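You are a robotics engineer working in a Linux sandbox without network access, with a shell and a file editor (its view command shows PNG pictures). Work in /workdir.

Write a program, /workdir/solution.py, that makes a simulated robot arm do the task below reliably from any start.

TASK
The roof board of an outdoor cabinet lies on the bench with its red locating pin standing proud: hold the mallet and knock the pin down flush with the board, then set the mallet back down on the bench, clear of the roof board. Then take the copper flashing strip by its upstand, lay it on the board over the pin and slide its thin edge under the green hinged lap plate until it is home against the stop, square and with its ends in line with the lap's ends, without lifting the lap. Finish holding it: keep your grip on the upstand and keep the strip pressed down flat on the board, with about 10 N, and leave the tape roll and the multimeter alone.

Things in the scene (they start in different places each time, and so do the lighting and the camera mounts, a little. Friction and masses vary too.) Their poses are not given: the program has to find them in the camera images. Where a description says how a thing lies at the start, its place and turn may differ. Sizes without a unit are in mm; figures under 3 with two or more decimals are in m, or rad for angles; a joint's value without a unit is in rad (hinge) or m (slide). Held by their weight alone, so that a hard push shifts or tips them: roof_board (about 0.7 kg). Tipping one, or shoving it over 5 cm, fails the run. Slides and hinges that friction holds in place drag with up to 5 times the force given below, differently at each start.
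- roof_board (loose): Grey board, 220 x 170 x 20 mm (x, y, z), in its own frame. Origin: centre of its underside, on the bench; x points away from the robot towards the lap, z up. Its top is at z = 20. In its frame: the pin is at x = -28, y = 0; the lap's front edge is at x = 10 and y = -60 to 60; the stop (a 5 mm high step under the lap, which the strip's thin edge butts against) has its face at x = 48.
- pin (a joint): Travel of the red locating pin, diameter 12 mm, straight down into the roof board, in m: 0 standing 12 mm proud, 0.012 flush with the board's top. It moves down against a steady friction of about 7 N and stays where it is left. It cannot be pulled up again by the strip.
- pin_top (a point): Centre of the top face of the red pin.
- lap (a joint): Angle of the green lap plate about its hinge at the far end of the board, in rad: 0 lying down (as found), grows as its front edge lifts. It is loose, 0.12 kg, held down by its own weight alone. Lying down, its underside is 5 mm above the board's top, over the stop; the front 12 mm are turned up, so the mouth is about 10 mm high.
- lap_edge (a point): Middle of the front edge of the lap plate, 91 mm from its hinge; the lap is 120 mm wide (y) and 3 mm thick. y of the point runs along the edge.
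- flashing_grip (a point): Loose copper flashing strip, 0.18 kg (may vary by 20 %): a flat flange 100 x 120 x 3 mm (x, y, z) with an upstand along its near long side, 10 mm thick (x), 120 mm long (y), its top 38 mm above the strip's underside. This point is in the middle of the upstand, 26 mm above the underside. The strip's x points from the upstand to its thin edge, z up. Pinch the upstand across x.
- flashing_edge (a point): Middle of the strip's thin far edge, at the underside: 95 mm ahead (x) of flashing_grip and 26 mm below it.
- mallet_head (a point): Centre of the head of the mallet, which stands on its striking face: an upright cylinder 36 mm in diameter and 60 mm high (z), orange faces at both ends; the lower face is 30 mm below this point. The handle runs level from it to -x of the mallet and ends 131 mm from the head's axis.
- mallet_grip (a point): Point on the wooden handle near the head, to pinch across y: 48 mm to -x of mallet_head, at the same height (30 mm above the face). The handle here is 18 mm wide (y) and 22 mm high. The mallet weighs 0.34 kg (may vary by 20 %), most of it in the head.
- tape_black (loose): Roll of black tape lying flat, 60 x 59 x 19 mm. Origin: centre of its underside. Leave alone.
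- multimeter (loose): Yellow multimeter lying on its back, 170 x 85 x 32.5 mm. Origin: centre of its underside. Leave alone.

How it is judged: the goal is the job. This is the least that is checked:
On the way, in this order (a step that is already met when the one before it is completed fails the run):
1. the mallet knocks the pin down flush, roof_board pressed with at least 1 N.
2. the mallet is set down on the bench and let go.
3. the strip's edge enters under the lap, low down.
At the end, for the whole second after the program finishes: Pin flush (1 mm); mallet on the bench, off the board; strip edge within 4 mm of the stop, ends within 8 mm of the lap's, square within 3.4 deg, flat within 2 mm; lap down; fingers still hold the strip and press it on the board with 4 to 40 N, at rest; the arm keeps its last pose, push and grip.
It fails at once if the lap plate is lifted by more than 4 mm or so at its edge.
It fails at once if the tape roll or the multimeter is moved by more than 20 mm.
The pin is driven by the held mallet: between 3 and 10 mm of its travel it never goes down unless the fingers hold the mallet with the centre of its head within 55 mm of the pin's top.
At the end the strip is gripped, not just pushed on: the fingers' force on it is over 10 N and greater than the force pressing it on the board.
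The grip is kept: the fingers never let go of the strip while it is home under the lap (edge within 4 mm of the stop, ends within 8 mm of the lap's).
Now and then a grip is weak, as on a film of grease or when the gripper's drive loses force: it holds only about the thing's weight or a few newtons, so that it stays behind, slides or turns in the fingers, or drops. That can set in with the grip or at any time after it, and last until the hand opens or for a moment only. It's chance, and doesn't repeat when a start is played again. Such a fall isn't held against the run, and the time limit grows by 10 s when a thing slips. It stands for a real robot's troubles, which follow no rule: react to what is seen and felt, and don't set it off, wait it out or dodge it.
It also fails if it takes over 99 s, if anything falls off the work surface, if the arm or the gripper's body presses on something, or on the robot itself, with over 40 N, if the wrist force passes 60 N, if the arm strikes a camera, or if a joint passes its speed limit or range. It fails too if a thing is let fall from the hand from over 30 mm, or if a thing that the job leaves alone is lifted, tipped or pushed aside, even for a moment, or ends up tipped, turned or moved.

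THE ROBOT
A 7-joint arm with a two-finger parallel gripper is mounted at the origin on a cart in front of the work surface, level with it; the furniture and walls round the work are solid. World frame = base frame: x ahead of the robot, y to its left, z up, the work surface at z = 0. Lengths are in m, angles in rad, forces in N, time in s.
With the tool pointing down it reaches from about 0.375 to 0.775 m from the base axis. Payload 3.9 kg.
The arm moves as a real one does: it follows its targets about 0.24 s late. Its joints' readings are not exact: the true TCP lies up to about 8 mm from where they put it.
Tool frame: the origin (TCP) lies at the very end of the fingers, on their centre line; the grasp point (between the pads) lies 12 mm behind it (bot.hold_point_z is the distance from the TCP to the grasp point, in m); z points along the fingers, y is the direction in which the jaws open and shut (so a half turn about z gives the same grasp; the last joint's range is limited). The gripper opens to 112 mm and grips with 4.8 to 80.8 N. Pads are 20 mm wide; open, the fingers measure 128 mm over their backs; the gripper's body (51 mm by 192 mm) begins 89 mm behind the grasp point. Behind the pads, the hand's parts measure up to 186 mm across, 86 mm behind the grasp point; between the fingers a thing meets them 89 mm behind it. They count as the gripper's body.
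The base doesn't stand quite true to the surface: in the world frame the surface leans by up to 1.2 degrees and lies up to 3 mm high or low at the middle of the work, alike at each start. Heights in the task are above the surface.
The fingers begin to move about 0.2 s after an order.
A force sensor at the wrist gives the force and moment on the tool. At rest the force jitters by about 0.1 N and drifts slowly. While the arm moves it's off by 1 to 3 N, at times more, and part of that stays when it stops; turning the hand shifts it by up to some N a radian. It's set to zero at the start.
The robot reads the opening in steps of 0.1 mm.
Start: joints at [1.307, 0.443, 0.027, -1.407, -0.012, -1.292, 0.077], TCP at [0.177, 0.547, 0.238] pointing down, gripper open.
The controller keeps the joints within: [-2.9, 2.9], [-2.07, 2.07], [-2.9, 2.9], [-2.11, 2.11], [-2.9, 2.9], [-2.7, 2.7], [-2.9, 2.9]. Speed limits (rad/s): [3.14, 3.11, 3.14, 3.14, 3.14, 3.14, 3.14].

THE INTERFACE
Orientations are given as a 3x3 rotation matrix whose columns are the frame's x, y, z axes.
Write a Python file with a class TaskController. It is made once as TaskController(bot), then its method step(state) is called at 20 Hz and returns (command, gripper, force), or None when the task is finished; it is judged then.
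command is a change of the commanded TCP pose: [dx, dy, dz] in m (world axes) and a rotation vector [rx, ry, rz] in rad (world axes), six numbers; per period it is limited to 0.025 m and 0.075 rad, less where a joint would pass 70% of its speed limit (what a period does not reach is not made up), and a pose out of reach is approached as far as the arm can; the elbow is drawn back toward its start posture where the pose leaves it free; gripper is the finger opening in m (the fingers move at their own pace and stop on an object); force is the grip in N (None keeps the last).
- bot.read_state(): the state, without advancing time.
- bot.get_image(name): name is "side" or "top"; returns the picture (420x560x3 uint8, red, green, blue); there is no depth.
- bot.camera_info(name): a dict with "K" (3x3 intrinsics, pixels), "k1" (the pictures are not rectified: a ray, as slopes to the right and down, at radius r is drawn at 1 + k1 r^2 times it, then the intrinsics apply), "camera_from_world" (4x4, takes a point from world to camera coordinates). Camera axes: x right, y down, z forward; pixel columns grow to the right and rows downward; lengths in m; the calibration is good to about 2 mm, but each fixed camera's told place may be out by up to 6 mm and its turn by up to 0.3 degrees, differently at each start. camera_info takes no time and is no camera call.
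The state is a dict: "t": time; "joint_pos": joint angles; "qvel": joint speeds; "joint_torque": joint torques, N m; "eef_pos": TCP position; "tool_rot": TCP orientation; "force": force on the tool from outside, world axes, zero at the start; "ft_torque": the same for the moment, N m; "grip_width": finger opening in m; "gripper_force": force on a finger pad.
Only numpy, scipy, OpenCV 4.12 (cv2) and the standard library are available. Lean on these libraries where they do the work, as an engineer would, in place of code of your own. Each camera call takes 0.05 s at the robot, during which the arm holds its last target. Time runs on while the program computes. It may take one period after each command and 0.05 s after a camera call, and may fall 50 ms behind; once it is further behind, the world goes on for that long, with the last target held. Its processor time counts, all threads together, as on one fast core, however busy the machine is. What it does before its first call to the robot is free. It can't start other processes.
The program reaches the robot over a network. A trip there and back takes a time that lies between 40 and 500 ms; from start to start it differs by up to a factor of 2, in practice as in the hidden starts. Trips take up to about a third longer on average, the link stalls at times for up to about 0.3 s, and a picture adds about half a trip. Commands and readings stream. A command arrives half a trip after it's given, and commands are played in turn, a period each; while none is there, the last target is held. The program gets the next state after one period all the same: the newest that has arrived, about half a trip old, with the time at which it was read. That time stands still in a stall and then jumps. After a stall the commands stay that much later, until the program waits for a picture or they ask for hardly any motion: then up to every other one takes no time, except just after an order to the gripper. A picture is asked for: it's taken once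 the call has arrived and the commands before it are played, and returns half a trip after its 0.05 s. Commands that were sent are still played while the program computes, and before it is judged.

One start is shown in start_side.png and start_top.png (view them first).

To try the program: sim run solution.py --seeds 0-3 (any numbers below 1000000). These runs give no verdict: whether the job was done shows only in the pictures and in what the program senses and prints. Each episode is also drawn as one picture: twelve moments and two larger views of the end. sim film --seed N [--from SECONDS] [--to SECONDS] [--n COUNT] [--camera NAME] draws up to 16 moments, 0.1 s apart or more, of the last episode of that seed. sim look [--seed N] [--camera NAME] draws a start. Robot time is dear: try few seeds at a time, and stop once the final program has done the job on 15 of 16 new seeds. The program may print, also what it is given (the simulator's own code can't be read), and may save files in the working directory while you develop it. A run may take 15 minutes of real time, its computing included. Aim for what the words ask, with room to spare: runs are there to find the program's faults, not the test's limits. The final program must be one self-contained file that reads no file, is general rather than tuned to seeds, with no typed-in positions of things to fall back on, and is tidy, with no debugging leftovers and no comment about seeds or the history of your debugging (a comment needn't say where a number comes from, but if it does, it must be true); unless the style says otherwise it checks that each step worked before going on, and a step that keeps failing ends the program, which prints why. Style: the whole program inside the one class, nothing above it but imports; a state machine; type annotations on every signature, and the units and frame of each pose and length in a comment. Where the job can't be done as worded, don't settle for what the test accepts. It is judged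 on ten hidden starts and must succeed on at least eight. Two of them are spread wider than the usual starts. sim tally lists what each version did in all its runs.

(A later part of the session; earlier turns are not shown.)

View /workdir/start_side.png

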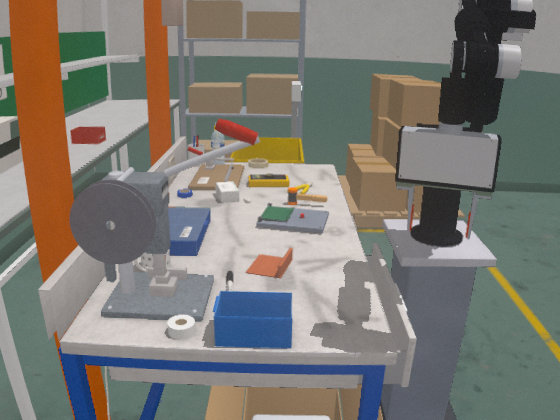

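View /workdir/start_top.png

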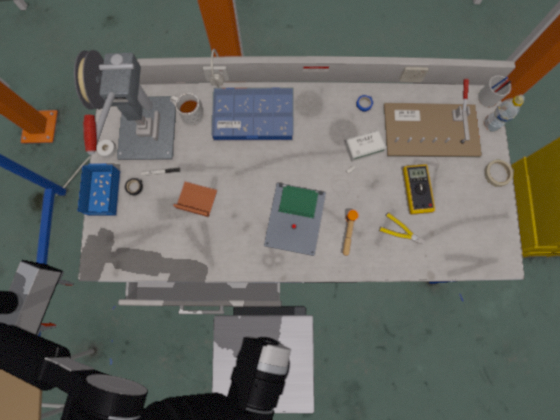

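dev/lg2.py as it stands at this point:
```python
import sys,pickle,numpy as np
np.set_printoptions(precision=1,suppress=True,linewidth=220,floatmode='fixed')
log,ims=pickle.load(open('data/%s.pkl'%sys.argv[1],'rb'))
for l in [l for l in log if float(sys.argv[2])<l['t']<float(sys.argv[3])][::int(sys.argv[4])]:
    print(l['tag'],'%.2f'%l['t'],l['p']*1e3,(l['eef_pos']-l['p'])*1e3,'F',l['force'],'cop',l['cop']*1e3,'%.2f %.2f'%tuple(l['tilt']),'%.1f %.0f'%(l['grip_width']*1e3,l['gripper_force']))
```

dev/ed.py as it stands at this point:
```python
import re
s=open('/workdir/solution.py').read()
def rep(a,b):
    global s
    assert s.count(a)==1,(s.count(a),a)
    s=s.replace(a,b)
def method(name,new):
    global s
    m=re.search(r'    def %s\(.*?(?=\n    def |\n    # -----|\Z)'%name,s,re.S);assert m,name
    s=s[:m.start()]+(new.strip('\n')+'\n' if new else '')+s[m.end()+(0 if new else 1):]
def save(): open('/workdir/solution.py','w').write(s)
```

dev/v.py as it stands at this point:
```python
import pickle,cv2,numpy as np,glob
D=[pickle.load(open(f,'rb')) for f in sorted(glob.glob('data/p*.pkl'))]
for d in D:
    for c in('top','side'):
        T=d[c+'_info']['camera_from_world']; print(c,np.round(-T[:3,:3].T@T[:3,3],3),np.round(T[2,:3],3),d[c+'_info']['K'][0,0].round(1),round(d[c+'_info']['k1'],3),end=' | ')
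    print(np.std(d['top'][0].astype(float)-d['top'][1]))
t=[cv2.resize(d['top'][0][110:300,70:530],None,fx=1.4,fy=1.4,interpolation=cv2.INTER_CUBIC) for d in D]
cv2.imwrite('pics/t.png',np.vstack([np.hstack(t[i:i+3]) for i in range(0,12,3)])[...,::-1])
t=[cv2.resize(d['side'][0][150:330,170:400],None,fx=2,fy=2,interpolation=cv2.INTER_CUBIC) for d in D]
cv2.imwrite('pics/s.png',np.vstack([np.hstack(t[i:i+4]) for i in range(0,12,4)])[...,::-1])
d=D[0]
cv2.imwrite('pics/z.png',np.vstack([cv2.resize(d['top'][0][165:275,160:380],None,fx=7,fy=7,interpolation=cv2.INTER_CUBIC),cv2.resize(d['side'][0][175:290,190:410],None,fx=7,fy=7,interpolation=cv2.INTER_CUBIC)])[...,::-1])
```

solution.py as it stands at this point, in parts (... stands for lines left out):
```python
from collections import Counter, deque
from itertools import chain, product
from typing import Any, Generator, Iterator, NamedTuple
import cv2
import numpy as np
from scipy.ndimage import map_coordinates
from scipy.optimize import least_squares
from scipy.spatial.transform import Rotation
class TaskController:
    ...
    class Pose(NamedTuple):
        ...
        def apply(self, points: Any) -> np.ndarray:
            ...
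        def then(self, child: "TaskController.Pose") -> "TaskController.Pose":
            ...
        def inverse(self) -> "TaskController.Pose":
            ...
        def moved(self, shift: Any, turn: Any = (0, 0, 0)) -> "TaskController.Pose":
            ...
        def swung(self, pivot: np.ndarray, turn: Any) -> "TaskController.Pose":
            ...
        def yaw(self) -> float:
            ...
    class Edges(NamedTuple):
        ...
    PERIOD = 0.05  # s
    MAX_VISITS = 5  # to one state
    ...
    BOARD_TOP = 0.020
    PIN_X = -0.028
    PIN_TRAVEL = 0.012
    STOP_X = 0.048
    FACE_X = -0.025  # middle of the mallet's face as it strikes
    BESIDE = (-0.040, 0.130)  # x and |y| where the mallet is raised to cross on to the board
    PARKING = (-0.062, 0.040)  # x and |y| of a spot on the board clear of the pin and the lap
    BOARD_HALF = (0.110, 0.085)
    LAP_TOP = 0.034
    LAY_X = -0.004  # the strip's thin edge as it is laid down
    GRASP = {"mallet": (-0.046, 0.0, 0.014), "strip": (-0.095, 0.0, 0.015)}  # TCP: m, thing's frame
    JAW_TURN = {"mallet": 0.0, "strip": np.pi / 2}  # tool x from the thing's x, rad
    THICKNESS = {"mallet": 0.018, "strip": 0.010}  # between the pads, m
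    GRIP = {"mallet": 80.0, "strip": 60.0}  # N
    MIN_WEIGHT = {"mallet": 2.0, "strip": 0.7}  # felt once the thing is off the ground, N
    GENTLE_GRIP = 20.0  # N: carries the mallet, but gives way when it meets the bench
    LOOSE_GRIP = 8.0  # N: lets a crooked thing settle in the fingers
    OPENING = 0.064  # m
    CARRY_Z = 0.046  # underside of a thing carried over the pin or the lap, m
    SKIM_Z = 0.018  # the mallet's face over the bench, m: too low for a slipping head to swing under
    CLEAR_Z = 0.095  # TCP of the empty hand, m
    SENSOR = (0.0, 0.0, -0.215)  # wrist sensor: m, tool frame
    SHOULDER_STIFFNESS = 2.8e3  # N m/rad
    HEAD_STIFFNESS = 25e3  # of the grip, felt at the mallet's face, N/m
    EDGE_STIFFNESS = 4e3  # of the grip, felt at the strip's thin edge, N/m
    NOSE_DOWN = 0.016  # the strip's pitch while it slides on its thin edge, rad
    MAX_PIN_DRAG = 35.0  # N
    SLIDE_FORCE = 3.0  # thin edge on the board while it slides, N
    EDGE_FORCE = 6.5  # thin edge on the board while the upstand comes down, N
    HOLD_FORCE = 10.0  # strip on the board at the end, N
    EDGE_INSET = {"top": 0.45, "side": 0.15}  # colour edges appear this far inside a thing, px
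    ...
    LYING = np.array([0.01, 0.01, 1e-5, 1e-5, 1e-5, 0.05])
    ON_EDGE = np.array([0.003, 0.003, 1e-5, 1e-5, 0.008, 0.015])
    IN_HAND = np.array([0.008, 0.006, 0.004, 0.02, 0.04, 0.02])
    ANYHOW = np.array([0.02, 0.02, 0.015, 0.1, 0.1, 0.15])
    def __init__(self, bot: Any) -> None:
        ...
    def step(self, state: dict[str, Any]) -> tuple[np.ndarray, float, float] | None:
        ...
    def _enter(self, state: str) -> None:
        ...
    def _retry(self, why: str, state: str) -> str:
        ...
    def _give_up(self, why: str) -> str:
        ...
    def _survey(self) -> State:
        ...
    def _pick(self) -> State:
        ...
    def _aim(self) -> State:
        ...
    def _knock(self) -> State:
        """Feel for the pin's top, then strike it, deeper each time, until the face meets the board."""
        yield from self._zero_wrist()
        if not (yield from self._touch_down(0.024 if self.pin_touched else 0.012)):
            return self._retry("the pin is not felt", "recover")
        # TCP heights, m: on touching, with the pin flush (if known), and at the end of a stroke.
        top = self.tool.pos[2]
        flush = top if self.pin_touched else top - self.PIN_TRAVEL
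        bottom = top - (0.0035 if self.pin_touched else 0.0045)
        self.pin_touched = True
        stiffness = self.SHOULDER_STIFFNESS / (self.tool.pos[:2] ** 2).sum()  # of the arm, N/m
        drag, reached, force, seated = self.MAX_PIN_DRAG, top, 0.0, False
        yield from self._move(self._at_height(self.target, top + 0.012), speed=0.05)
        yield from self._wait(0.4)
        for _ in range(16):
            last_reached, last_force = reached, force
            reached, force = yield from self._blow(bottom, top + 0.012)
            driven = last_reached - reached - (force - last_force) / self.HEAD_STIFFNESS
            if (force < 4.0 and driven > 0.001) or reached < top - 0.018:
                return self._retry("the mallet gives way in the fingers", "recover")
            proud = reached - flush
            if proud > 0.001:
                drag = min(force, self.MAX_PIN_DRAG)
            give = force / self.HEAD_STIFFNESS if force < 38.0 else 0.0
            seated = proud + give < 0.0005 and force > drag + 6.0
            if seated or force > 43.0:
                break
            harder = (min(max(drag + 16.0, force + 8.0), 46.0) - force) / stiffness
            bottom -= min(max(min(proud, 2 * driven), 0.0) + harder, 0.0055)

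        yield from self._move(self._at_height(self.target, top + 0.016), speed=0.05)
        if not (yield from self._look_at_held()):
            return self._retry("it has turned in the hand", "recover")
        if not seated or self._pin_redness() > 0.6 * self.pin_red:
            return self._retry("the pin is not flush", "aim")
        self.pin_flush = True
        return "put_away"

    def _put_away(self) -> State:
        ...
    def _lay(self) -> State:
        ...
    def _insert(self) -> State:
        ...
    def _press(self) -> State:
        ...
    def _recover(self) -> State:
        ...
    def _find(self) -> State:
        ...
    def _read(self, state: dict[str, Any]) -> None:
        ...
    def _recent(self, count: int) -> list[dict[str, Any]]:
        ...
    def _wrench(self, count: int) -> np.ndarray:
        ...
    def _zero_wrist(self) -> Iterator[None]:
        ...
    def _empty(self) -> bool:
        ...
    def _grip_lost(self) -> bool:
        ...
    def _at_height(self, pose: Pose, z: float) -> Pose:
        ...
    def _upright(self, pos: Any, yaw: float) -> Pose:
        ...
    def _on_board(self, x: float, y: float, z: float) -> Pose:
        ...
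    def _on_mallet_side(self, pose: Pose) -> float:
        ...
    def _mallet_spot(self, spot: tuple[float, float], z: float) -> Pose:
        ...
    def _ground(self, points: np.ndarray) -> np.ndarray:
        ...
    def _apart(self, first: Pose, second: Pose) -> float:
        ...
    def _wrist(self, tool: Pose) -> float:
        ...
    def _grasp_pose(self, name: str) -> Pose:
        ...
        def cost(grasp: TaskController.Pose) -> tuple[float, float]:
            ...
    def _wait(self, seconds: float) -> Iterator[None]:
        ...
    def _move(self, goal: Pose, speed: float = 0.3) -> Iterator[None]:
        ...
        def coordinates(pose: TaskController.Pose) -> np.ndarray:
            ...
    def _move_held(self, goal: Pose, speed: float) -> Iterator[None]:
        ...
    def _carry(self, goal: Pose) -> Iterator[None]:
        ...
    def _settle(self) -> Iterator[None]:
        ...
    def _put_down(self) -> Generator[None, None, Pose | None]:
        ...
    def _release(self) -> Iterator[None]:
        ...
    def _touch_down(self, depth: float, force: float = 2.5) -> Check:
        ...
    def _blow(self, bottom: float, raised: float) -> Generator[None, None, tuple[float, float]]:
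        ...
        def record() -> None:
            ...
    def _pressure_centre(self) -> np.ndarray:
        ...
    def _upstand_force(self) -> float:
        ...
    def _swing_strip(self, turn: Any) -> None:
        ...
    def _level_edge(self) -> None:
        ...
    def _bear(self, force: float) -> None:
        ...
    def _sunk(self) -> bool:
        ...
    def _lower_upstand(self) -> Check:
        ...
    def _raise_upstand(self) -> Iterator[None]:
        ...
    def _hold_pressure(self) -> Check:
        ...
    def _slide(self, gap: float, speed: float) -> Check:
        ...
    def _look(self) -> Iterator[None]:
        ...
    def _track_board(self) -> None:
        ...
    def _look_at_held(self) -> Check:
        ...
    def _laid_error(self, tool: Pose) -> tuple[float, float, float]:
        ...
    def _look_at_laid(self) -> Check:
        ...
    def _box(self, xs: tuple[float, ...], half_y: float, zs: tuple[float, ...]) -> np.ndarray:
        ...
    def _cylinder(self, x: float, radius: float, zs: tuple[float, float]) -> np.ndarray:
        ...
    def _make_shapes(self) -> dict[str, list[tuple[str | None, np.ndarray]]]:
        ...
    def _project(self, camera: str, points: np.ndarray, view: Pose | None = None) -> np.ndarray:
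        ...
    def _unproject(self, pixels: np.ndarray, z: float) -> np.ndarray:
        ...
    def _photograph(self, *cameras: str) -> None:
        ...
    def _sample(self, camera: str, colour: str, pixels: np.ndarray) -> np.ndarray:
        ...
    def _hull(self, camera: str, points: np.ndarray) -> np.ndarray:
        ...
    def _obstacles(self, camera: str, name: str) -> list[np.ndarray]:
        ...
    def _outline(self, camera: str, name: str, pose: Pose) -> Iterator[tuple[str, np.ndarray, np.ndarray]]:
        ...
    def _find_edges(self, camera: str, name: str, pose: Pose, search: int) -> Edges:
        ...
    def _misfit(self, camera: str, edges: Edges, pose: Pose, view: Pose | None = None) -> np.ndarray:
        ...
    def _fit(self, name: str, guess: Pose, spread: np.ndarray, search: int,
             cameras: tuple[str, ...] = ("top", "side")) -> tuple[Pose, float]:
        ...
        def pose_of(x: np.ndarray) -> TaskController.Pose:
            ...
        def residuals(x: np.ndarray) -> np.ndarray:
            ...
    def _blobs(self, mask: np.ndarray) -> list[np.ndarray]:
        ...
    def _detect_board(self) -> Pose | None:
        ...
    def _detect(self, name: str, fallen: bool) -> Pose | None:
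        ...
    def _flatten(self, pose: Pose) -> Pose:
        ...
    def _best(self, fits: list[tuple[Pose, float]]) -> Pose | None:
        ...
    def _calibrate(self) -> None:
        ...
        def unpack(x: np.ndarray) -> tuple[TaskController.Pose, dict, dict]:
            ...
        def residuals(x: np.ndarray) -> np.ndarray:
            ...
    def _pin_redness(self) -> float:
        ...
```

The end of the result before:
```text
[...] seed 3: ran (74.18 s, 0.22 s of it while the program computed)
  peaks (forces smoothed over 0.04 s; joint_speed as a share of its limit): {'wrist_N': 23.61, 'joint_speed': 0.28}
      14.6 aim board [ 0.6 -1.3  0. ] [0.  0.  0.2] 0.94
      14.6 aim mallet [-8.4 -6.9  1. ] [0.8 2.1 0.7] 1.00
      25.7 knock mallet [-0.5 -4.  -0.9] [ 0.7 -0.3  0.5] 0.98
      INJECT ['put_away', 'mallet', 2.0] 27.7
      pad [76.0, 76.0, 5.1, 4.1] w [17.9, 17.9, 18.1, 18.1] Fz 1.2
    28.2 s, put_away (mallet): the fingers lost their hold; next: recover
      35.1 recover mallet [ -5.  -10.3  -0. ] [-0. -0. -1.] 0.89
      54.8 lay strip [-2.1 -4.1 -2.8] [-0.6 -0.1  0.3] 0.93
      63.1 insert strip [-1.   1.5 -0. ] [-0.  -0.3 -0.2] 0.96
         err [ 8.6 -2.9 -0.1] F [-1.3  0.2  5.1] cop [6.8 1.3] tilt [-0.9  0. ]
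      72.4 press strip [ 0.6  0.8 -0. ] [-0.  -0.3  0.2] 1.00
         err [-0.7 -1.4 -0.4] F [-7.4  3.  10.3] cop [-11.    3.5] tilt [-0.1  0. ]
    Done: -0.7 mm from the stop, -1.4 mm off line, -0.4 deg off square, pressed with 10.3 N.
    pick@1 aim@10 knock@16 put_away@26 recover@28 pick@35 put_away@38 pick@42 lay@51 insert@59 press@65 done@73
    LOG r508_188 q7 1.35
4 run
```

```bash
cd /workdir; python3 dev/lg2.py r417_287 74 86 4; python3 - <<'E'
import pickle,numpy as np
for n in('r417_287','r468_195','r473_150'):
    log,f=pickle.load(open('data/%s.pkl'%n,'rb'))
    l=max(log,key=lambda l:np.linalg.norm(l['force']));print(n,l['t'],l['tag'],l['force'])
E
python3 dev/lg2.py r468_195 12 23 4
```

```text
press 74.01 [424.5  60.8  35.8] [-1.5 -0.2  0.3] F [-9.6 -3.4 12.7] cop [-7.8  8.2] -0.22 0.11 9.8 61
press 74.21 [424.5  60.8  35.7] [-1.5 -0.2  0.3] F [-9.6 -3.3 12.7] cop [-6.4  4.9] -0.17 0.11 9.8 61
press 74.40 [424.5  60.8  35.6] [-1.5 -0.2  0.3] F [-10.0  -3.6  12.8] cop [-3.7  7.5] -0.11 0.11 9.8 61
press 74.60 [424.5  60.8  35.5] [-1.5 -0.2  0.3] F [-10.1  -3.6  12.9] cop [-5.1  9.1] -0.05 0.11 9.8 61
press 74.81 [424.5  60.8  35.5] [-1.4 -0.2  0.4] F [-10.0  -3.5  14.4] cop [-12.4   9.5] 0.01 0.11 9.8 61
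press 75.02 [424.5  60.8  37.5] [-1.4 -0.2 -1.7] F [-10.4  -3.3  15.5] cop [-19.8   5.9] 0.02 0.11 9.8 60
press 75.21 [424.5  60.8  37.7] [-1.4 -0.2 -1.9] F [-10.1  -3.4  16.6] cop [-30.2   6.2] 0.02 0.11 9.7 60
press 75.37 [424.5  60.8  36.6] [-1.4 -0.2 -0.6] F [-9.3 -2.6 10.6] cop [-15.3   4.7] 0.02 0.11 9.7 60
press 75.60 [424.5  60.8  36.4] [-0.8  0.0  0.4] F [-5.2 -0.3  5.7] cop [-10.2   2.7] 0.02 0.11 9.7 60
press 75.81 [424.5  60.8  36.0] [-0.7  0.2  0.9] F [-5.2 -1.0  5.0] cop [-8.6 -4.7] 0.02 0.11 9.7 60
press 76.01 [424.5  60.8  35.8] [-0.5  0.4  1.0] F [-6.3 -2.7  5.5] cop [-7.4  1.7] -0.01 0.11 9.7 60
press 76.20 [424.5  60.8  35.8] [-0.1  0.7  0.9] F [-6.1 -3.1  5.2] cop [-1.4 -1.6] -0.07 0.11 9.7 60
press 76.41 [424.5  60.8  35.8] [-0.0  0.7  0.8] F [-6.6 -2.4  6.3] cop [ 0.9 -2.7] -0.12 0.11 9.7 60
press 76.62 [424.5  60.8  35.8] [-0.0  0.6  0.7] F [-6.7 -1.6  6.5] cop [2.9 1.3] -0.18 0.11 9.7 60
press 76.81 [424.6  60.8  35.8] [-0.1  0.6  0.7] F [-6.8 -1.6  7.1] cop [-2.3  5.6] -0.24 0.11 9.7 60
press 76.97 [424.6  60.8  35.8] [-0.1  0.6  0.6] F [-7.1 -1.4  7.4] cop [-2.9  4.6] -0.29 0.11 9.7 60
press 77.20 [424.6  60.8  35.8] [-0.1  0.6  0.5] F [-7.6 -0.5  8.6] cop [-1.2 -0.4] -0.29 0.11 9.7 60
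press 77.41 [424.6  60.8  35.8] [-0.2  0.6  0.4] F [-8.0 -0.0  8.9] cop [-2.1 -1.0] -0.29 0.11 9.7 60
press 77.62 [424.6  60.8  35.8] [-0.2  0.5  0.3] F [-8.3  0.0  9.9] cop [-0.3  3.2] -0.29 0.11 9.7 60
press 77.80 [424.6  60.8  35.8] [-0.2  0.5  0.2] F [-8.8  0.0 10.1] cop [1.8 5.5] -0.29 0.11 9.7 60
press 78.02 [424.6  60.8  35.8] [-0.2  0.5  0.1] F [-9.1  0.1 10.7] cop [-4.8  4.7] -0.29 0.11 9.7 60
press 78.95 [424.6  60.8  35.8] [-0.3  0.5 -0.0] F [-10.1   1.4  20.9] cop [-35.5   4.6] 0.09 0.05 9.7 60
press 79.13 [424.6  60.8  37.5] [-0.3  0.5 -1.7] F [-9.8  1.5 20.8] cop [-44.3   2.5] 0.09 0.05 9.7 60
press 79.35 [424.6  60.8  37.7] [-0.3  0.5 -1.9] F [-9.4  1.9 22.5] cop [-46.4   1.9] 0.09 0.05 9.7 60
press 79.55 [424.6  60.8  36.6] [-0.2  0.4 -0.5] F [-6.8  1.9  9.9] cop [-11.0   2.8] 0.09 0.05 9.7 60
press 79.74 [424.6  60.8  36.6] [-0.0  0.2 -0.1] F [-5.0  1.5  7.6] cop [1.5 5.4] 0.09 0.05 9.7 60
press 79.92 [424.6  60.8  36.2] [-0.0  0.1  0.4] F [-4.9 -1.0  7.6] cop [ 2.0 13.5] 0.09 0.05 9.7 60
press 80.11 [424.6  60.8  36.2] [-0.1  0.1  0.2] F [-6.1 -0.9  9.0] cop [-1.1  9.2] 0.09 0.05 9.7 60
press 80.36 [424.6  60.8  36.2] [-0.1  0.1  0.1] F [-7.1 -1.0  9.8] cop [0.4 0.5] 0.09 0.05 9.7 60
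press 80.52 [424.6  60.8  36.2] [-0.1  0.1 -0.0] F [-7.1 -1.2 10.1] cop [-4.4  4.8] 0.09 0.05 9.7 60
press 80.73 [424.6  60.8  36.2] [-0.2  0.1 -0.1] F [-7.7 -1.3 10.7] cop [-2.7  6.2] 0.09 0.05 9.7 60
press 80.93 [424.6  60.8  36.2] [-0.2  0.1 -0.2] F [-7.8 -1.0 11.0] cop [-3.8  1.2] 0.09 0.05 9.7 60
press 81.96 [424.6  60.8  36.2] [-0.2  0.1 -0.3] F [-9.1 -0.4 16.6] cop [-13.9   4.1] 0.35 0.00 9.7 60
press 82.16 [424.6  60.8  37.5] [-0.2  0.1 -1.6] F [-9.4 -0.4 16.8] cop [-28.6   3.7] 0.35 0.00 9.7 60
press 82.38 [424.6  60.8  37.7] [-0.2  0.1 -1.8] F [-9.1 -1.1 17.0] cop [-31.7   4.6] 0.35 0.00 9.7 60
press 82.55 [424.6  60.8  36.5] [-0.1  0.1 -0.2] F [-9.9 -0.4 10.5] cop [-9.2  4.5] 0.35 0.00 9.7 60
press 82.62 [424.6  60.8  36.5] [-0.0  0.1 -0.0] F [-9.1 -0.3  9.7] cop [-3.9  7.6] 0.35 0.00 9.7 60
press 82.93 [424.6  60.8  36.5] [0.0 0.2 0.2] F [-8.2 -2.6  8.6] cop [-5.5 10.4] 0.35 0.00 9.7 60
press 83.17 [424.6  60.8  36.5] [-0.0  0.1  0.0] F [-9.2 -1.9  9.8] cop [-9.6  3.4] 0.35 0.00 9.7 60
press 83.35 [424.6  60.8  36.5] [-0.0  0.2 -0.0] F [-9.3 -2.5  9.8] cop [-10.0   8.9] 0.35 0.00 9.7 60
press 83.57 [424.6  60.8  36.5] [-0.0  0.1 -0.1] F [-9.8 -1.6 10.3] cop [-6.1  5.8] 0.35 0.00 9.7 60
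press 84.55 [424.6  60.8  36.5] [-0.1  0.1 -0.2] F [-10.3  -1.9  10.6] cop [-6.0  7.8] 0.40 -0.01 9.7 60
r417_287 41.25 knock [-9.48426681  2.55500167 42.42488997]
r468_195 21.675 knock [-10.5839252    6.39258123  43.02060909]
r473_150 78.725 press [-11.01014971   5.80113391  30.7545109 ]
knock 12.03 [502.4  21.0  49.8] [-0.9  0.4  0.9] F [ 0.3 -0.1 -0.1] cop [-6.6  3.0] -0.69 0.00 17.6 80
knock 12.22 [502.4  21.0  48.8] [-0.3  0.7  2.0] F [ 0.3  0.0 -0.0] cop [ -6.9 -12.3] -0.69 0.00 17.6 80
knock 12.40 [502.4  21.0  48.2] [-0.1  0.9  2.6] F [ 0.2  0.1 -0.1] cop [-1.3 -6.7] -0.69 0.00 17.6 80
knock 12.62 [502.4  21.0  47.8] [0.6 0.6 2.3] F [-0.0 -0.2 -0.1] cop [ 0.5 18.1] -0.69 0.00 17.6 80
knock 12.83 [502.4  21.0  46.8] [1.0 0.5 2.6] F [ 0.1  0.2 -0.0] cop [ 5.6 -2.2] -0.69 0.00 17.6 80
knock 12.98 [502.4  21.0  46.7] [1.3 0.5 2.6] F [-0.0 -0.2 -0.4] cop [18.0 15.2] -0.69 0.00 17.6 80
knock 13.19 [502.4  21.0  46.1] [1.8 0.5 2.6] F [ 0.0 -0.2 -0.5] cop [3.9 1.6] -0.69 0.00 17.6 80
knock 13.41 [502.4  21.0  47.9] [1.4 0.5 0.1] F [0.2 0.4 3.5] cop [4.5 3.2] -0.69 0.00 17.6 80
knock 13.61 [502.4  21.0  59.2] [  1.2   0.5 -11.4] F [-0.2  0.8  8.5] cop [-5.6  5.2] -0.69 0.00 17.6 80
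knock 13.84 [502.4  21.0  60.0] [  1.2   0.5 -12.3] F [-1.1  1.4 11.5] cop [-12.0   0.2] -0.69 0.00 17.6 80
knock 14.03 [502.4  21.0  60.0] [ -1.4  -0.0 -11.5] F [-0.1 -0.1 -0.7] cop [-6.0 -3.4] -0.69 0.00 17.6 80
knock 14.21 [502.4  21.0  46.0] [-3.0 -0.2  8.7] F [-0.4 -0.2 -0.2] cop [ 19.8 -12.0] -0.69 0.00 17.6 80
knock 14.43 [502.4  21.0  43.5] [-0.6  0.0 15.7] F [ 0.2 -0.0 -0.2] cop [ -1.9 -21.0] -0.69 0.00 17.6 80
knock 14.63 [502.4  21.0  43.5] [ 3.4  0.8 14.0] F [0.0 0.4 0.6] cop [ 26.0 -24.0] -0.69 0.00 17.6 80
knock 14.82 [502.4  21.0  49.2] [ 1.8  0.4 -0.5] F [-0.3 -0.0 -0.7] cop [ 33.0 -13.6] -0.69 0.00 17.6 80
knock 15.02 [502.4  21.0  60.0] [  1.5   0.3 -13.4] F [-2.8  1.2 11.5] cop [-10.9  -0.7] -0.69 0.00 17.6 80
knock 15.22 [502.4  21.0  60.0] [  1.4   0.3 -13.5] F [-1.7  1.1 10.9] cop [-11.7  -4.5] -0.69 0.00 17.6 80
knock 15.43 [502.4  21.0  53.1] [-3.3  0.1 -1.5] F [-0.2  0.3 -0.2] cop [ 44.4 -47.7] -0.69 0.00 17.6 80
knock 15.63 [502.4  21.0  40.0] [-0.6  0.2 18.4] F [-0.1  0.3 -0.1] cop [20.7 -8.1] -0.69 0.00 17.6 80
knock 15.78 [502.4  21.0  40.0] [-0.3  0.2 19.2] F [ 0.4  0.2 -0.1] cop [-3.9 -6.2] -0.69 0.00 17.6 80
knock 15.99 [502.4  21.0  40.0] [ 3.9  0.6 11.9] F [ 0.1 -0.5 -0.2] cop [-62.6 -43.6] -0.69 0.00 17.6 80
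knock 16.23 [502.4  21.0  55.0] [  1.9   0.7 -11.0] F [-1.9  1.9 11.8] cop [-14.7   0.1] -0.69 0.00 17.6 80
knock 16.39 [502.4  21.0  60.0] [  1.9   0.7 -16.8] F [-2.2  1.9 11.6] cop [-17.3   3.3] -0.69 0.00 17.6 80
knock 16.63 [502.4  21.0  60.0] [ -0.1   0.5 -15.9] F [-0.3  0.9 -1.2] cop [ -6.0 -10.8] -0.69 0.00 17.6 80
knock 16.79 [502.4  21.0  40.9] [-2.6  0.6 11.0] F [-0.2 -0.4 -0.2] cop [59.3 53.6] -0.69 0.00 17.6 80
knock 16.98 [502.4  21.0  34.5] [-0.4  0.8 23.8] F [ 0.1  0.0 -0.4] cop [17.6 20.8] -0.69 0.00 17.6 80
knock 17.19 [502.4  21.0  34.5] [-0.1  0.7 24.3] F [-0.8 -0.1 -0.2] cop [25.1 -1.4] -0.69 0.00 17.6 80
knock 17.41 [502.4  21.0  35.8] [ 3.3  0.6 11.5] F [ 0.0  1.3 -0.6] cop [ -13.1 -102.9] -0.69 0.00 17.6 80
knock 17.61 [502.4  21.0  55.2] [  2.0  -0.3 -15.9] F [-1.7  3.4 12.1] cop [-16.2   0.3] -0.69 0.00 17.6 80
knock 17.82 [502.4  21.0  60.0] [  2.1  -0.5 -21.9] F [-1.3  3.0 11.0] cop [-14.2   4.4] -0.69 0.00 17.6 80
knock 18.03 [502.4  21.0  58.1] [ -3.4  -0.9 -15.9] F [-1.5 -0.5 -0.4] cop [35.1  9.4] -0.69 0.00 17.6 80
knock 18.22 [502.4  21.0  32.9] [-0.9 -0.2 21.8] F [0.8 0.1 0.3] cop [-43.5 -12.2] -0.69 0.00 17.6 80
knock 18.43 [502.4  21.0  30.9] [-0.2 -0.0 27.7] F [-0.0  0.2 -0.1] cop [ -1.6 -17.7] -0.69 0.00 17.6 80
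knock 18.61 [502.4  21.0  30.9] [ 4.8  0.3 22.3] F [ 0.8 -0.1  0.5] cop [-12.0 -52.5] -0.69 0.00 17.6 80
knock 18.83 [502.4  21.0  35.2] [1.1 0.7 1.4] F [-2.3  1.0 11.9] cop [-42.3 -33.0] -0.69 0.00 17.6 80
knock 18.97 [502.4  21.0  55.8] [  1.0   0.7 -20.3] F [-6.8  3.5 28.4] cop [-18.4  -9.0] -0.69 0.00 17.6 80
knock 19.23 [502.4  21.0  60.0] [  1.0   0.7 -24.6] F [-8.1  3.4 29.6] cop [-18.6  -8.0] -0.69 0.00 17.6 80
knock 19.44 [502.4  21.0  60.0] [  0.7   0.6 -23.7] F [2.1 0.2 0.6] cop [-18.8 -10.5] -0.69 0.00 17.6 80
knock 19.64 [502.4  21.0  37.7] [-2.4  0.8 11.2] F [ 0.6 -0.5 -0.4] cop [12.3 23.3] -0.69 0.00 17.6 80
knock 19.81 [502.4  21.0  30.2] [-0.3  1.3 26.9] F [0.0 0.3 0.1] cop [-8.8  0.7] -0.69 0.00 17.6 80
knock 20.01 [502.4  21.0  30.2] [ 2.4  1.4 26.6] F [-0.8 -0.7  0.8] cop [29.5 34.9] -0.69 0.00 17.6 80
knock 20.23 [502.4  21.0  31.3] [1.6 0.6 7.5] F [ 0.4  0.6 -1.4] cop [-26.9 -37.9] -0.69 0.00 17.6 80
knock 20.42 [502.4  21.0  50.8] [  0.7   0.4 -15.5] F [-9.8  5.2 36.9] cop [-18.1  -4.4] -0.69 0.00 17.6 80
knock 20.64 [502.4  21.0  60.0] [  1.1   0.3 -24.7] F [-9.4  2.0 35.7] cop [-20.7  -5.6] -0.69 0.00 17.6 80
knock 20.82 [502.4  21.0  58.5] [ -2.8   0.1 -19.7] F [-1.9  0.5 -0.9] cop [ 33.7 -35.1] -0.69 0.00 17.6 80
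knock 21.02 [502.4  21.0  35.2] [-1.1  0.7 17.6] F [0.9 1.0 0.7] cop [-49.0 -23.1] -0.69 0.00 17.6 80
knock 21.24 [502.4  21.0  29.5] [-0.1  0.6 28.6] F [-0.8  0.3 -0.5] cop [ 35.1 -15.1] -0.69 0.00 17.6 80
knock 21.42 [502.4  21.0  29.5] [ 4.8  0.8 23.4] F [1.2 0.5 0.7] cop [  4.6 -44.6] -0.69 0.00 17.6 80
knock 21.63 [502.4  21.0  30.6] [ 0.8 -0.3  5.0] F [-5.6  3.1 20.9] cop [ 5.8 -5.3] -0.69 0.00 17.6 80
knock 21.83 [502.4  21.0  50.6] [  1.0  -0.5 -15.4] F [-10.5   2.4  41.6] cop [-22.4  -4.7] -0.69 0.00 17.6 80
knock 22.03 [502.4  21.0  60.0] [  1.2  -0.5 -24.8] F [-10.8   1.8  41.4] cop [-23.1  -4.4] -0.69 0.00 17.6 80
knock 22.23 [502.4  21.0  60.6] [ -1.0  -0.6 -23.3] F [ 0.2 -0.8 -0.9] cop [-19.3  -0.7] -0.69 0.00 17.6 80
knock 22.43 [502.4  21.0  64.0] [ -1.4  -0.0 -12.0] F [0.0 0.1 0.3] cop [-27.8  15.6] -0.69 0.00 17.6 80
knock 22.62 [502.4  21.0  64.0] [-0.3  0.3 -5.6] F [ 0.2 -0.3  0.0] cop [-4.4 10.2] -0.69 0.00 17.6 80
```

```bash
cd /workdir; python3 - <<'E'
import sys;sys.path.insert(0,'dev')
from ed import *
rep('''            give = force / self.HEAD_STIFFNESS if force < 38.0 else 0.0
''','''            # The grip's give may hide a little of the pin, but not under a blow far above its drag.
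            give = force / self.HEAD_STIFFNESS if force < min(drag + 20.0, 38.0) else 0.0
''')
save()
E
sim run solution.py --seeds 100-107
```

```text
seed 100: ran (66.98 s, 0.24 s of it while the program computed)
  peaks (forces smoothed over 0.04 s; joint_speed as a share of its limit): {'wrist_N': 23.49, 'joint_speed': 0.23}
  printed:
    Done: -1.1 mm from the stop, 0.5 mm off line, 0.1 deg off square, pressed with 9.6 N.
seed 101: ran (63.18 s, 0.22 s of it while the program computed)
  peaks (forces smoothed over 0.04 s; joint_speed as a share of its limit): {'wrist_N': 28.23, 'joint_speed': 0.2}
  printed:
    Done: -0.9 mm from the stop, -0.6 mm off line, -0.1 deg off square, pressed with 13.5 N.
seed 102: ran (62.79 s, 0.17 s of it while the program computed)
  peaks (forces smoothed over 0.04 s; joint_speed as a share of its limit): {'wrist_N': 25.67, 'joint_speed': 0.19}
  printed:
    36.0 s, pick (strip): the fingers lost their hold; next: recover
    Done: -0.2 mm from the stop, 0.3 mm off line, 0.1 deg off square, pressed with 11.2 N.
seed 103: ran (70.43 s, 0.2 s of it while the program computed)
  peaks (forces smoothed over 0.04 s; joint_speed as a share of its limit): {'wrist_N': 27.09, 'joint_speed': 0.38}
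  printed:
    42.9 s, pick (strip): the fingers lost their hold; next: recover
    Done: -1.1 mm from the stop, 0.0 mm off line, 0.0 deg off square, pressed with 10.9 N.
seed 104: ran (69.33 s, 0.22 s of it while the program computed)
  peaks (forces smoothed over 0.04 s; joint_speed as a share of its limit): {'wrist_N': 30.14, 'joint_speed': 0.22}
  printed:
    Done: -1.3 mm from the stop, -0.8 mm off line, -0.1 deg off square, pressed with 10.2 N.
seed 105: ran (59.03 s, 0.21 s of it while the program computed)
  peaks (forces smoothed over 0.04 s; joint_speed as a share of its limit): {'wrist_N': 26.25, 'joint_speed': 0.17}
  printed:
    Done: -1.2 mm from the stop, -0.9 mm off line, -0.3 deg off square, pressed with 10.8 N.
seed 106: ran (65.14 s, 0.17 s of it while the program computed)
  peaks (forces smoothed over 0.04 s; joint_speed as a share of its limit): {'wrist_N': 26.59, 'joint_speed': 0.29}
  printed:
    Done: -0.5 mm from the stop, 0.2 mm off line, 0.0 deg off square, pressed with 12.0 N.
seed 107: ran (66.67 s, 0.31 s of it while the program computed)
  peaks (forces smoothed over 0.04 s; joint_speed as a share of its limit): {'wrist_N': 19.75, 'joint_speed': 0.2}
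  printed:
    8.9 s, pick (mallet): the fingers lost their hold; next: recover
    Done: -0.5 mm from the stop, -0.3 mm off line, -0.3 deg off square, pressed with 13.6 N.
seed 100 drawn, picture: /workdir/pics/film_82_100.png
seed 101 drawn, picture: /workdir/pics/film_82_101.png
seed 102 drawn, picture: /workdir/pics/film_82_102.png
seed 103 drawn, picture: /workdir/pics/film_82_103.png
seed 104 drawn, picture: /workdir/pics/film_82_104.png
seed 105 drawn, picture: /workdir/pics/film_82_105.png
seed 106 drawn, picture: /workdir/pics/film_82_106.png
seed 107 drawn, picture: /workdir/pics/film_82_107.png
8 run
```

```bash
cd /workdir; sim run solution.py --seeds 108-115
```

View /workdir/pics/film_82_103.png

```text
seed 108: ran (56.85 s, 0.23 s of it while the program computed)
  peaks (forces smoothed over 0.04 s; joint_speed as a share of its limit): {'wrist_N': 25.96, 'joint_speed': 0.22}
  printed:
    Done: -0.6 mm from the stop, 0.1 mm off line, 0.2 deg off square, pressed with 11.2 N.
seed 109: ran (70.08 s, 0.24 s of it while the program computed)
  peaks (forces smoothed over 0.04 s; joint_speed as a share of its limit): {'wrist_N': 24.88, 'joint_speed': 0.21}
  printed:
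    8.2 s, pick (mallet): the fingers lost their hold; next: recover
    14.0 s, pick (mallet): the fingers lost their hold; next: recover
    Done: -0.3 mm from the stop, 0.9 mm off line, 0.0 deg off square, pressed with 14.7 N.
seed 110: ran (58.3 s, 0.25 s of it while the program computed)
  peaks (forces smoothed over 0.04 s; joint_speed as a share of its limit): {'wrist_N': 27.91, 'joint_speed': 0.2}
  printed:
    Done: 0.3 mm from the stop, 0.3 mm off line, 0.2 deg off square, pressed with 16.0 N.
seed 111: ran (79.81 s, 0.35 s of it while the program computed)
  peaks (forces smoothed over 0.04 s; joint_speed as a share of its limit): {'wrist_N': 39.06, 'joint_speed': 0.23}
  printed:
    47.1 s, pick (strip): the fingers lost their hold; next: recover
    Done: 0.4 mm from the stop, 1.2 mm off line, -0.0 deg off square, pressed with 11.5 N.
seed 112: ran (66.97 s, 0.25 s of it while the program computed)
  peaks (forces smoothed over 0.04 s; joint_speed as a share of its limit): {'wrist_N': 27.25, 'joint_speed': 0.23}
  printed:
    57.4 s, press (strip): the pressure does not hold; next: press
    61.4 s, press (strip): the pressure does not hold; next: press
    Done: -0.7 mm from the stop, 0.1 mm off line, 0.2 deg off square, pressed with 16.0 N.
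seed 113: ran (66.86 s, 0.18 s of it while the program computed)
  peaks (forces smoothed over 0.04 s; joint_speed as a share of its limit): {'wrist_N': 26.43, 'joint_speed': 0.32}
  printed:
    Done: -0.4 mm from the stop, -0.3 mm off line, -0.3 deg off square, pressed with 12.2 N.
seed 114: ran (64.4 s, 0.22 s of it while the program computed)
  peaks (forces smoothed over 0.04 s; joint_speed as a share of its limit): {'wrist_N': 23.6, 'joint_speed': 0.25}
  printed:
    Done: -0.8 mm from the stop, -0.2 mm off line, -0.3 deg off square, pressed with 10.5 N.
seed 115: ran (74.8 s, 0.22 s of it while the program computed)
  peaks (forces smoothed over 0.04 s; joint_speed as a share of its limit): {'wrist_N': 22.56, 'joint_speed': 0.53}
  printed:
    9.3 s, pick (mallet): the fingers lost their hold; next: recover
    Done: -0.5 mm from the stop, -0.2 mm off line, -0.4 deg off square, pressed with 8.9 N.
seed 108 drawn, picture: /workdir/pics/film_90_108.png
seed 109 drawn, picture: /workdir/pics/film_90_109.png
seed 110 drawn, picture: /workdir/pics/film_90_110.png
seed 111 drawn, picture: /workdir/pics/film_90_111.png
seed 112 drawn, picture: /workdir/pics/film_90_112.png
seed 113 drawn, picture: /workdir/pics/film_90_113.png
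seed 114 drawn, picture: /workdir/pics/film_90_114.png
seed 115 drawn, picture: /workdir/pics/film_90_115.png
8 run
```

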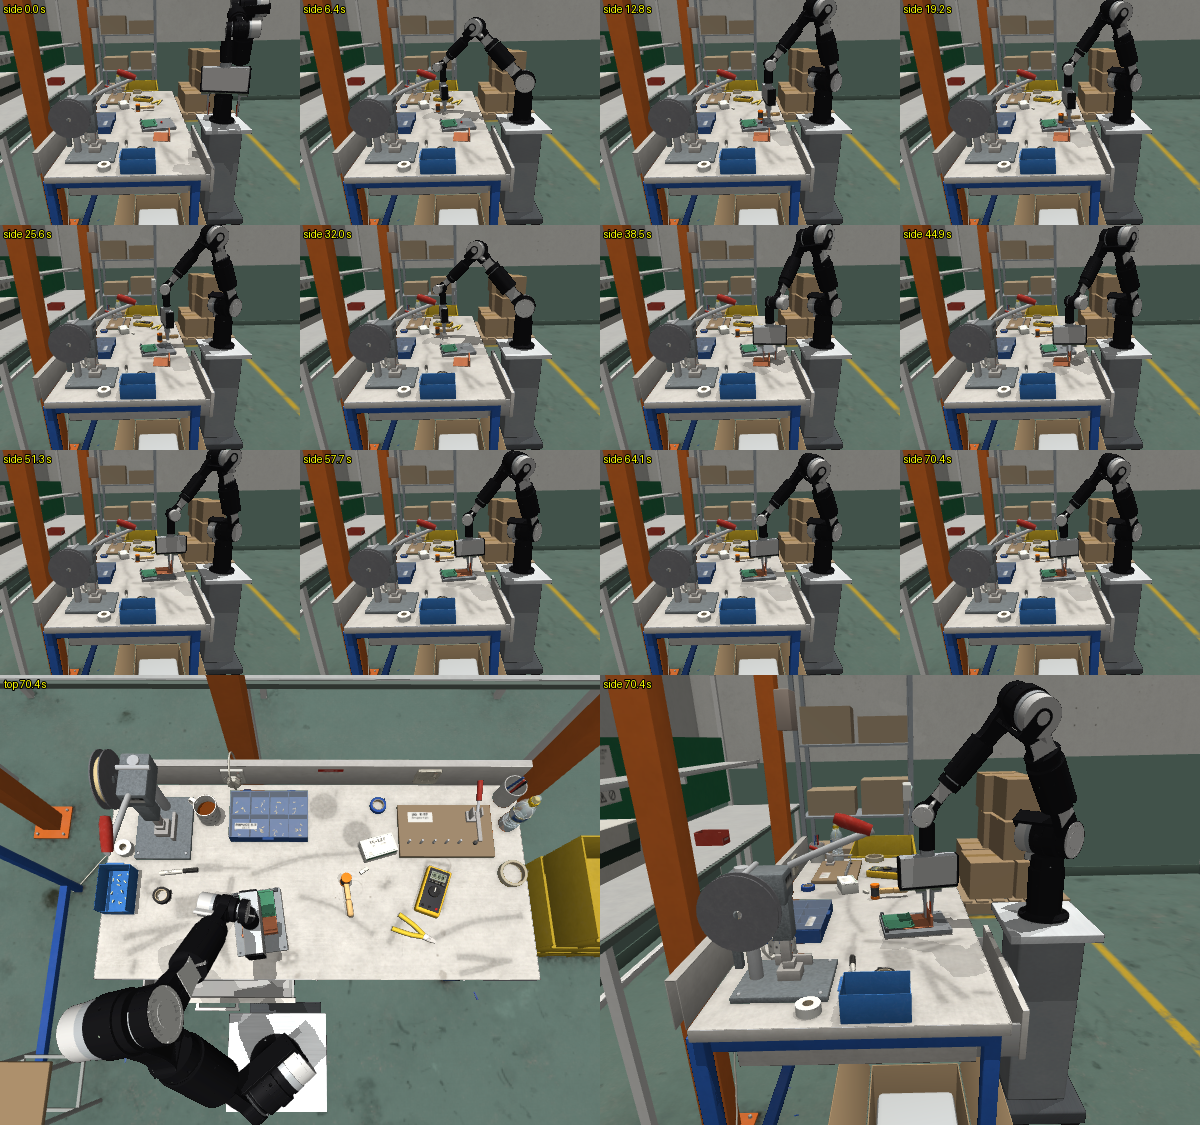

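```bash
cd /workdir; python3 - <<'E'
import cv2,glob,numpy as np
t=[]
for s in range(100,116):
    im=cv2.imread(glob.glob('pics/film_*_%d.png'%s)[-1])
    a=cv2.resize(im[820:990,130:480],(440,214),interpolation=cv2.INTER_CUBIC)
    b=cv2.resize(im[885:965,840:1005],(440,214),interpolation=cv2.INTER_CUBIC)
    x=np.vstack([a,b]);cv2.putText(x,str(s),(4,18),0,.6,(255,0,255),2);t.append(x)
cv2.imwrite('pics/z.png',np.vstack([np.hstack(t[i:i+4]) for i in range(0,16,4)]))
E
sim tally | tail -25
```

View /workdir/pics/z.png

```text
versions 1-1: 12 runs
version 2, dev/e1.py: 1 runs, on seeds 0; peak wrist force 51 N, highest fall 0 mm, largest shift of a thing to be left alone 0 mm
version 3, dev/e2.py: 3 runs, on seeds 1-3; peak wrist force 31 N, highest fall 0 mm, largest shift of a thing to be left alone 0 mm
version 4, dev/e3.py: 1 runs, on seeds 0; peak wrist force 1 N, highest fall 0 mm, largest shift of a thing to be left alone 0 mm
version 5, dev/w.py: 4 runs, on seeds 0-1; peak wrist force 45 N, highest fall 0 mm, largest shift of a thing to be left alone 0 mm
version 6, dev/e4.py: 1 runs, on seeds 1; peak wrist force 60 N, highest fall 0 mm, largest shift of a thing to be left alone 0 mm
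version 7, dev/e4.py: 1 runs, on seeds 1; peak wrist force 46 N, highest fall 0 mm, largest shift of a thing to be left alone 0 mm
version 8, dev/e5.py: 1 runs, on seeds 0; peak wrist force 19 N, highest fall 0 mm, largest shift of a thing to be left alone 0 mm
version 9, dev/w.py: 4 runs, on seeds 0-3; peak wrist force 28 N, highest fall 0 mm, largest shift of a thing to be left alone 0 mm
version 10, dev/w.py: 8 runs, on seeds 4-11; peak wrist force 34 N, highest fall 0 mm, largest shift of a thing to be left alone 0 mm
version 11, dev/w.py: 8 runs, on seeds 0-7; peak wrist force 68 N, highest fall 18 mm, largest shift of a thing to be left alone 0 mm
version 12, dev/w.py: 30 runs, on seeds 0-7,12-23,211,225; peak wrist force 41 N, highest fall 6 mm, largest shift of a thing to be left alone 0 mm
version 13, solution.py as it stands: 16 runs, on seeds 100-115; peak wrist force 39 N, highest fall 0 mm, largest shift of a thing to be left alone 0 mm
```

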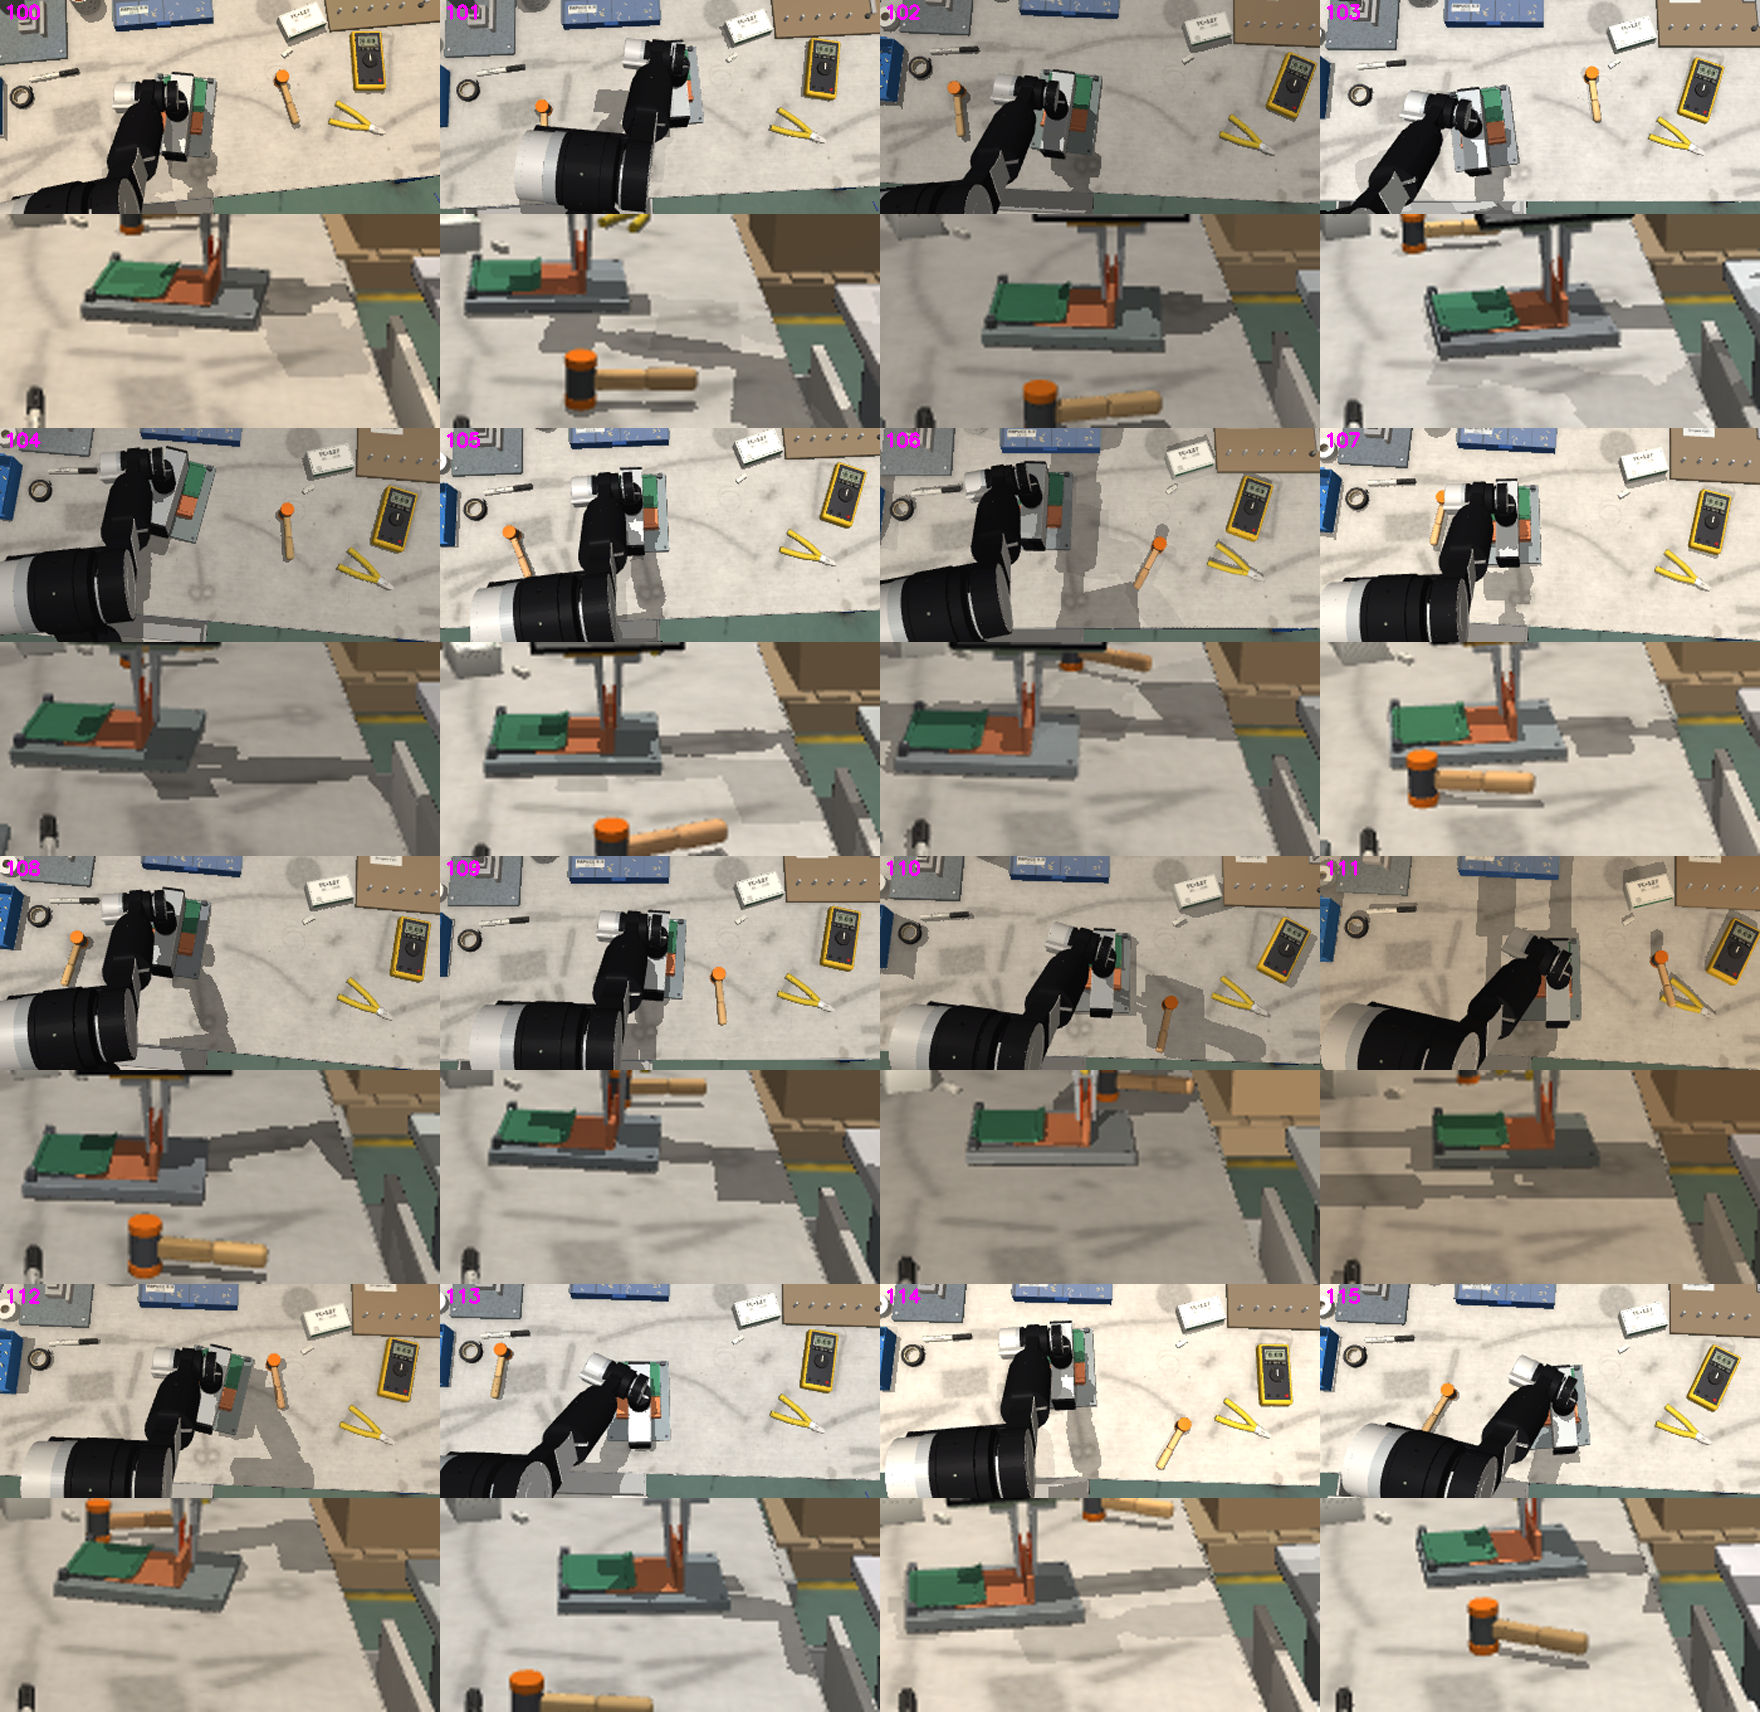

